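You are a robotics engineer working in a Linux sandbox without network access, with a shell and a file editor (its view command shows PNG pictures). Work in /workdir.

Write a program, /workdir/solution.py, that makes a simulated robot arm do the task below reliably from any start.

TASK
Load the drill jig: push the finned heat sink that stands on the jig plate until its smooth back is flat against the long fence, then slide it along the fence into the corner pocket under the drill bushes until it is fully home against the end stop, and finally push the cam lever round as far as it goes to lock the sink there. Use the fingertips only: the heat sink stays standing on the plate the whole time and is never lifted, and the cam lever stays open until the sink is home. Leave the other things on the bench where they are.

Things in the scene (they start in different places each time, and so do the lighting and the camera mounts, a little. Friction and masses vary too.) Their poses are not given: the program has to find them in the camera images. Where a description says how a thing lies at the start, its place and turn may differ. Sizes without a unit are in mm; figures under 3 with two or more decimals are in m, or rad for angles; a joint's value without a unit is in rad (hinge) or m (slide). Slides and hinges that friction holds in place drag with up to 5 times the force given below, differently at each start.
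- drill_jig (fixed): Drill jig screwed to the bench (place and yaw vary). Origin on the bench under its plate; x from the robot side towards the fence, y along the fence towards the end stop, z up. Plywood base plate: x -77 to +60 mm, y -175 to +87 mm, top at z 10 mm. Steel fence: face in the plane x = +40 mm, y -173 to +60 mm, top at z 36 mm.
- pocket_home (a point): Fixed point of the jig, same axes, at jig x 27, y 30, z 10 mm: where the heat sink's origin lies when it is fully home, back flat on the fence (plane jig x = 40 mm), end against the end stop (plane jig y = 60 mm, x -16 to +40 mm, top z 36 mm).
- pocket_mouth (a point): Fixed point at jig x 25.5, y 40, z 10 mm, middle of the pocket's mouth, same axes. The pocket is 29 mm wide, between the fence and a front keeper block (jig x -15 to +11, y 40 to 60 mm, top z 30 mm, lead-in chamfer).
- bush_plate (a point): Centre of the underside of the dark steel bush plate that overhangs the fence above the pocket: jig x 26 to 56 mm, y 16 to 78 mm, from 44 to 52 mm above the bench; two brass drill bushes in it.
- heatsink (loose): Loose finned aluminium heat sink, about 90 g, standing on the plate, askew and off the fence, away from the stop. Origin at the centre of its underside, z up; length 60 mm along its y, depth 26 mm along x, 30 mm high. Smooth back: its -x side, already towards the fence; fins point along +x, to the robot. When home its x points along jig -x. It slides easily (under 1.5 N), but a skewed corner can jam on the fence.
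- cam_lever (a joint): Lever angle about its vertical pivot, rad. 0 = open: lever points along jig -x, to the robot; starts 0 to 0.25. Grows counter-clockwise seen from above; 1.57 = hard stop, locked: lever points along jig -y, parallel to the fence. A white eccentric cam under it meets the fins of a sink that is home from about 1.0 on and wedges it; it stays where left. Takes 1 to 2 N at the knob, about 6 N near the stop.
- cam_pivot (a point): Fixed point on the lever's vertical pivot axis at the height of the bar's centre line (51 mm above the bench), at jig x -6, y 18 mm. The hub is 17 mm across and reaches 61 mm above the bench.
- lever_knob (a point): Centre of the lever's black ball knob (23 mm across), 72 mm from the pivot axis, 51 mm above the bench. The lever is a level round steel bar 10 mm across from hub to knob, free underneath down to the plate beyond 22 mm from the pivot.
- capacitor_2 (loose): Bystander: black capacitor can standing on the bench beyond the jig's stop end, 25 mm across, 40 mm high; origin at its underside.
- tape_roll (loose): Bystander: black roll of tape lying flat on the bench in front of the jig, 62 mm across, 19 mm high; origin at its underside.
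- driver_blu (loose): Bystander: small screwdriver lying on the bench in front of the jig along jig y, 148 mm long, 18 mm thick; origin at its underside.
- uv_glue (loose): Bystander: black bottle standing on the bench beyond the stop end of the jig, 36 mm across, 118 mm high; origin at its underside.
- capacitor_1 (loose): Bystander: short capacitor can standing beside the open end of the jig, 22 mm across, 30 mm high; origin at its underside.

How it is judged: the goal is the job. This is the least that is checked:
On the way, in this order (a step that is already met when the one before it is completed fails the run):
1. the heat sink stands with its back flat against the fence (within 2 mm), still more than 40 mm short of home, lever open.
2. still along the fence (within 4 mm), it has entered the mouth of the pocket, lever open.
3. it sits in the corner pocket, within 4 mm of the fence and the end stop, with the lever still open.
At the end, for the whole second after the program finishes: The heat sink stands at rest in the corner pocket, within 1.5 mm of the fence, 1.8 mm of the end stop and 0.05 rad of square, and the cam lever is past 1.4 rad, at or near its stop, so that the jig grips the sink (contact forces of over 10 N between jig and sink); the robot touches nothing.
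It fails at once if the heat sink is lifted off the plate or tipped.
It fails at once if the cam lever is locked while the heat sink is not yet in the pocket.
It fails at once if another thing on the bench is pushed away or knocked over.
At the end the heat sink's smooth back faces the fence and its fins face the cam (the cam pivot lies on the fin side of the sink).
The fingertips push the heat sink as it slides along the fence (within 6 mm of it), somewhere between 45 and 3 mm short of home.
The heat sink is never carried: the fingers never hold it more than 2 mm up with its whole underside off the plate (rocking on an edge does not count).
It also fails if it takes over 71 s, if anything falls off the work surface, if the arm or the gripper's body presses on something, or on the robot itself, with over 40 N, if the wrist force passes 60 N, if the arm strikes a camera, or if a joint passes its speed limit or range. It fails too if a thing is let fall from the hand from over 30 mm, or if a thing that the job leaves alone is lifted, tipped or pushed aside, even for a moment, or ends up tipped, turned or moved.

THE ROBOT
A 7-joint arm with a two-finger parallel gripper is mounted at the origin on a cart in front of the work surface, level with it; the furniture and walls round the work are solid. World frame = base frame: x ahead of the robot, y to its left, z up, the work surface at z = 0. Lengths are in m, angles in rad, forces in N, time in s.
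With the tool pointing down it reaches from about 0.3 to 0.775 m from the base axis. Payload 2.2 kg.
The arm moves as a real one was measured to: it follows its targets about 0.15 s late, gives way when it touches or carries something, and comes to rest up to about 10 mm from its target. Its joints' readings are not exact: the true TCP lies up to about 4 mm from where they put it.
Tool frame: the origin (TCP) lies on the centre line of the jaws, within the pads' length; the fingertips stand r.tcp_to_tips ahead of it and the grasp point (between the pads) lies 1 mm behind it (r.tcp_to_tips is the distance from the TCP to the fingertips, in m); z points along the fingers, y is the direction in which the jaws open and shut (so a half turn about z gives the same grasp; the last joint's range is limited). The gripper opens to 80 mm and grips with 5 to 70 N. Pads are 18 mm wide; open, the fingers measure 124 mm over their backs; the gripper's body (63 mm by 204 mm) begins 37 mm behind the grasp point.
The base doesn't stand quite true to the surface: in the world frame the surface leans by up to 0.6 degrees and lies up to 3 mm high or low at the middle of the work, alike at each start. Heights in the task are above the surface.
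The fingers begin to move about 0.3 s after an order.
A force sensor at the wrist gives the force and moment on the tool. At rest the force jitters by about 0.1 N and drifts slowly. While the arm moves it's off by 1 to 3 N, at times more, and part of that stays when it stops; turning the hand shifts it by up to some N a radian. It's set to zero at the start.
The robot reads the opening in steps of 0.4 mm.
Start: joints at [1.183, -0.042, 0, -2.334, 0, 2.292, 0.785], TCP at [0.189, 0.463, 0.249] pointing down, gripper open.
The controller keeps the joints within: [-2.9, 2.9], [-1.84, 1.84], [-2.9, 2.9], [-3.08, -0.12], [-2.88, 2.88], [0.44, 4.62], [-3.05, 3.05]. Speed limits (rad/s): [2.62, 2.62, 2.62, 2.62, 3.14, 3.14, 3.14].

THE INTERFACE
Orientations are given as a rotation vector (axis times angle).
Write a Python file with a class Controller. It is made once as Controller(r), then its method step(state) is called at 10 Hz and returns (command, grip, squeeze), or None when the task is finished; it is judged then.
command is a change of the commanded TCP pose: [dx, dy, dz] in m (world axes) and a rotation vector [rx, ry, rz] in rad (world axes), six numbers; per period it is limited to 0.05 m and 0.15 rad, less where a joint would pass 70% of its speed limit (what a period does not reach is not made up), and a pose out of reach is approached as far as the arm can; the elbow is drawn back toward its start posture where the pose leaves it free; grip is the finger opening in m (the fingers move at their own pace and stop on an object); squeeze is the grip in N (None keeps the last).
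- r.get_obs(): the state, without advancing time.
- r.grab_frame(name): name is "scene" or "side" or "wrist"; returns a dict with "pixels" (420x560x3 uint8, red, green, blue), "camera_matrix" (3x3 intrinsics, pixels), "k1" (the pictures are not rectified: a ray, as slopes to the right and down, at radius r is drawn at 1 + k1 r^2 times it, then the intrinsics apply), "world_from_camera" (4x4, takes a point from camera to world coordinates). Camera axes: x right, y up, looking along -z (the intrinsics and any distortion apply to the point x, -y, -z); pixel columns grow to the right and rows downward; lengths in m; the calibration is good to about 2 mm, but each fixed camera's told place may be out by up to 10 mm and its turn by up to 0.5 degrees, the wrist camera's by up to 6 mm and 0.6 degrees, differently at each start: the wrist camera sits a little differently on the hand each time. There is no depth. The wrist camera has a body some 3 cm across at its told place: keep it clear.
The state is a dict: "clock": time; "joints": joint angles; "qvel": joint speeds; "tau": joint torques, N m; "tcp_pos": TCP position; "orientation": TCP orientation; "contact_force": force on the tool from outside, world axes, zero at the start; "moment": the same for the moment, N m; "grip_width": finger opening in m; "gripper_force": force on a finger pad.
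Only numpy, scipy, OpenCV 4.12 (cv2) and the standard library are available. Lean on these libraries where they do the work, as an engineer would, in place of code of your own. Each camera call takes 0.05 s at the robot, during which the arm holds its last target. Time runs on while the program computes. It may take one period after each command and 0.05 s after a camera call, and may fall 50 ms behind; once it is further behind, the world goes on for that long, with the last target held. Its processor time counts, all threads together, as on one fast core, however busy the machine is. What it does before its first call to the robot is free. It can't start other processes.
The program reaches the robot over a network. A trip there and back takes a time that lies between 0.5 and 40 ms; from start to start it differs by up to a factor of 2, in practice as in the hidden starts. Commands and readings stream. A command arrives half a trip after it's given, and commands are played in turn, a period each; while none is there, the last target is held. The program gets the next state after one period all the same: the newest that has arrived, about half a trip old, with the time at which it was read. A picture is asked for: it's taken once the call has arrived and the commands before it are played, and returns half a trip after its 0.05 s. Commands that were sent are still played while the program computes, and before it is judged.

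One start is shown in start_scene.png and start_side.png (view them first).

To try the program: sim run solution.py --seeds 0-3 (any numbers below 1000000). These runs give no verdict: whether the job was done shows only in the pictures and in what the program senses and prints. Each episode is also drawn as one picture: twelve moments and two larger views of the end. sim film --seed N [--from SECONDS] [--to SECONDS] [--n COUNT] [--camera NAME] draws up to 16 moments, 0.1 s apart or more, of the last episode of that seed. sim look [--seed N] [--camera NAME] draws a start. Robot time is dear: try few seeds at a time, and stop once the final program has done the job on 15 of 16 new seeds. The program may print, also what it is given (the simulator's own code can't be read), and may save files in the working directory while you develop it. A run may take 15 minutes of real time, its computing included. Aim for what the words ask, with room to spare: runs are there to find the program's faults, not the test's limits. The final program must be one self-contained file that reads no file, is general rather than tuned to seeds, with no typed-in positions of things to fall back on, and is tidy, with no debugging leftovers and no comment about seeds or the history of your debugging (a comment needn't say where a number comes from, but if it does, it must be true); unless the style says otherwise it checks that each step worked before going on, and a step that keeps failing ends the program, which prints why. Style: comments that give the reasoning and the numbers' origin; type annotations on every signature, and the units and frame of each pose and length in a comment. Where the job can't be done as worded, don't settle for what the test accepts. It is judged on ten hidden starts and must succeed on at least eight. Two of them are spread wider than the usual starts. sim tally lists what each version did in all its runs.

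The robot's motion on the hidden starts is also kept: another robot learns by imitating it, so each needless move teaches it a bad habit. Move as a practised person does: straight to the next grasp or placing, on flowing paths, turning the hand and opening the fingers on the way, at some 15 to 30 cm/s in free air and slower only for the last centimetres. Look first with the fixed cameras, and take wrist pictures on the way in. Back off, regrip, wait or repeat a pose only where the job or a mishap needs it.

View /workdir/start_scene.png

View /workdir/start_side.png

```bash
cd /workdir; ls -la; sim --help; sim run --help; sim look --help; sim film --help; nproc; python3 -V; python3 -c "import matplotlib"
```

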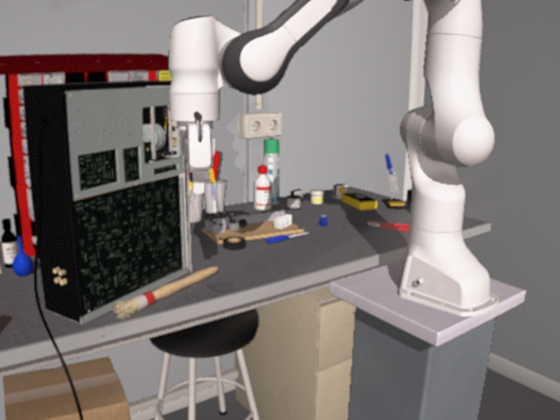

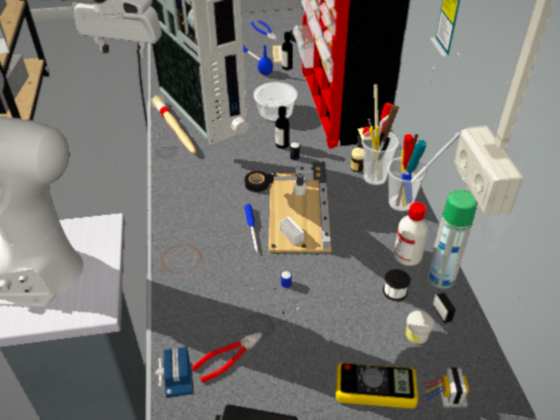

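```text
total 668
drwxr-xr-x  3 agent agent   4096 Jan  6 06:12 .
drwxr-xr-x 23 root  root    4096 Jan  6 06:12 ..
drwxr-xr-x  2 agent agent   4096 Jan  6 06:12 pics
-rw-r--r--  1 agent agent 326538 Jan  1  1970 start_scene.png
-rw-r--r--  1 agent agent 342575 Jan  1  1970 start_side.png
usage: sim [-h] {run,look,film,tally} ...

positional arguments:
  {run,look,film,tally}

options:
  -h, --help            show this help message and exit
usage: sim run [-h] [--seeds SEEDS] [--film] program

positional arguments:
  program

options:
  -h, --help     show this help message and exit
  --seeds SEEDS
  --film
usage: sim look [-h] [--seed SEED] [--camera CAMERA]

options:
  -h, --help       show this help message and exit
  --seed SEED
  --camera CAMERA
usage: sim film [-h] [--seed SEED] [--from START] [--to STOP] [--n N]
                [--camera CAMERA]

options:
  -h, --help       show this help message and exit
  --seed SEED
  --from START
  --to STOP
  --n N
  --camera CAMERA
4
Python 3.13.15
Traceback (most recent call last):
  File "<string>", line 1, in <module>
    import matplotlib
ModuleNotFoundError: No module named 'matplotlib'
```

```bash
cd /workdir; mkdir -p d; cat > grab.py <<'E'
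import numpy as np, pickle, time, os
class Controller:
    def __init__(s, r):
        s.r=r
        print([a for a in dir(r) if not a.startswith('_')], r.tcp_to_tips)
    def step(s, st):
        fr={n:s.r.grab_frame(n) for n in ('scene','side','wrist')}
        k=len(os.listdir('/workdir/d'))
        pickle.dump((st,fr),open(f'/workdir/d/s{k}.pkl','wb'))
        np.set_printoptions(precision=4,suppress=True)
        print(k,st)
        for n,f in fr.items(): print(n,f['camera_matrix'],f['k1'],f['world_from_camera'],sep='\n')
        return None
E
sim run grab.py --seeds 0-1; ls d pics; sim look --seed 2 --camera side;sim look --seed 3 --camera side; sim look --seed 3 --camera wrist
```

```text
seed 0: ran (1.47 s)
  peaks (forces smoothed over 0.04 s; joint_speed as a share of its limit): {'wrist_N': 0.05, 'joint_speed': 0.0}
  printed:
    ['Unreachable', 'get_obs', 'grab_frame', 'tcp_to_tips'] 0.008
    0 {'clock': 0.0, 'joints': array([ 1.1829, -0.0426,  0.0001, -2.3373, -0.    ,  2.2922,  0.7854]), 'qvel': array([-0.0032, -0.001 , -0.0028, -0.    ,  0.0012,  0.0051,  0.0007]), 'tau': array([  0.0955, -27.0012,   0.0635,  21.3493,   0.4716,   2.4612,
             0.0406]), 'tcp_pos': array([0.1886, 0.4617, 0.2483]), 'orientation': array([ 2.6067,  1.751 , -0.0032]), 'contact_force': array([0., 0., 0.]), 'moment': array([-0.0016, -0.001 , -0.0024]), 'gripper_force': 0.0, 'grip_width': 0.080514}
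    scene
    [[520.8453   0.     278.975 ]
     [  0.     520.8453 209.1404]
     [  0.       0.       1.    ]]
    -0.1798251396099469
    [[-0.6023  0.1837 -0.7768 -0.6643]
     [-0.7977 -0.1745  0.5772  0.8649]
     [-0.0295  0.9674  0.2517  0.4175]
     [ 0.      0.      0.      1.    ]]
    side
    [[604.1022   0.     276.4257]
     [  0.     604.1022 214.6265]
     [  0.       0.       1.    ]]
    0.03432973618804881
    [[ 0.9867  0.1224 -0.1068  0.3388]
     [-0.1615  0.6687 -0.7257 -0.9103]
     [-0.0174  0.7334  0.6796  0.9488]
     [ 0.      0.      0.      1.    ]]
    wrist
    [[301.1855   0.     285.1442]
     [  0.     301.1855 207.3735]
     [  0.       0.       1.    ]]
    -0.0017888895185420146
    [[ 0.9254  0.3508  0.1435  0.2409]
     [-0.379   0.8564  0.3506  0.5302]
     [ 0.0001 -0.3788  0.9255  0.3308]
     [ 0.      0.      0.      1.    ]]
seed 1: ran (1.47 s)
  peaks (forces smoothed over 0.04 s; joint_speed as a share of its limit): {'wrist_N': 0.05, 'joint_speed': 0.0}
  printed:
    ['Unreachable', 'get_obs', 'grab_frame', 'tcp_to_tips'] 0.008
    1 {'clock': 0.0, 'joints': array([ 1.1829, -0.0426,  0.0001, -2.3373,  0.    ,  2.2923,  0.7854]), 'qvel': array([-0.0027,  0.0002,  0.0034,  0.0028,  0.0016,  0.0026,  0.0016]), 'tau': array([  0.096 , -26.9972,   0.0654,  21.354 ,   0.4752,   2.4627,
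             0.0406]), 'tcp_pos': array([0.1886, 0.4617, 0.2483]), 'orientation': array([ 2.6067,  1.751 , -0.0032]), 'contact_force': array([0., 0., 0.]), 'moment': array([ 0.0024, -0.0054,  0.0016]), 'gripper_force': 0.0, 'grip_width': 0.080514}
    scene
    [[520.8453   0.     278.975 ]
     [  0.     520.8453 209.1404]
     [  0.       0.       1.    ]]
    -0.1798251396099469
    [[-0.5799  0.1998 -0.7898 -0.6463]
     [-0.8146 -0.1521  0.5597  0.8845]
     [-0.0083  0.968   0.251   0.4163]
     [ 0.      0.      0.      1.    ]]
    side
    [[604.1022   0.     276.4257]
     [  0.     604.1022 214.6265]
     [  0.       0.       1.    ]]
    0.03432973618804881
    [[ 0.99    0.1032 -0.0958  0.3564]
     [-0.1406  0.6957 -0.7045 -0.9057]
     [-0.006   0.7109  0.7033  0.9726]
     [ 0.      0.      0.      1.    ]]
    wrist
    [[301.1855   0.     285.1442]
     [  0.     301.1855 207.3735]
     [  0.       0.       1.    ]]
    -0.0017888895185420146
    [[ 0.9254  0.3508  0.1435  0.2409]
     [-0.379   0.8564  0.3506  0.5302]
     [ 0.0001 -0.3788  0.9255  0.3308]
     [ 0.      0.      0.      1.    ]]
2 run
d:
s0.pkl
s1.pkl

pics:
picture: /workdir/pics/look_1.png
picture: /workdir/pics/look_2.png
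picture: /workdir/pics/look_3.png
```

```bash
cd /workdir; for s in 4 5 6 7 8 9; do sim look --seed $s --camera side; done; python3 -c "
import cv2,numpy as np,glob
ims=[cv2.imread(f'pics/look_{i}.png') for i in (1,2,4,5,6,7,8,9)]
print(ims[0].shape)
c=[cv2.resize(i[110:310,190:390],None,fx=2.4,fy=2.4,interpolation=cv2.INTER_CUBIC) for i in ims]
cv2.imwrite('m.png',np.vstack([np.hstack(c[:4]),np.hstack(c[4:])]))"
```

View /workdir/m.png

View /workdir/pics/look_3.png

```text
picture: /workdir/pics/look_4.png
picture: /workdir/pics/look_5.png
picture: /workdir/pics/look_6.png
picture: /workdir/pics/look_7.png
picture: /workdir/pics/look_8.png
picture: /workdir/pics/look_9.png
(420, 560, 3)
```

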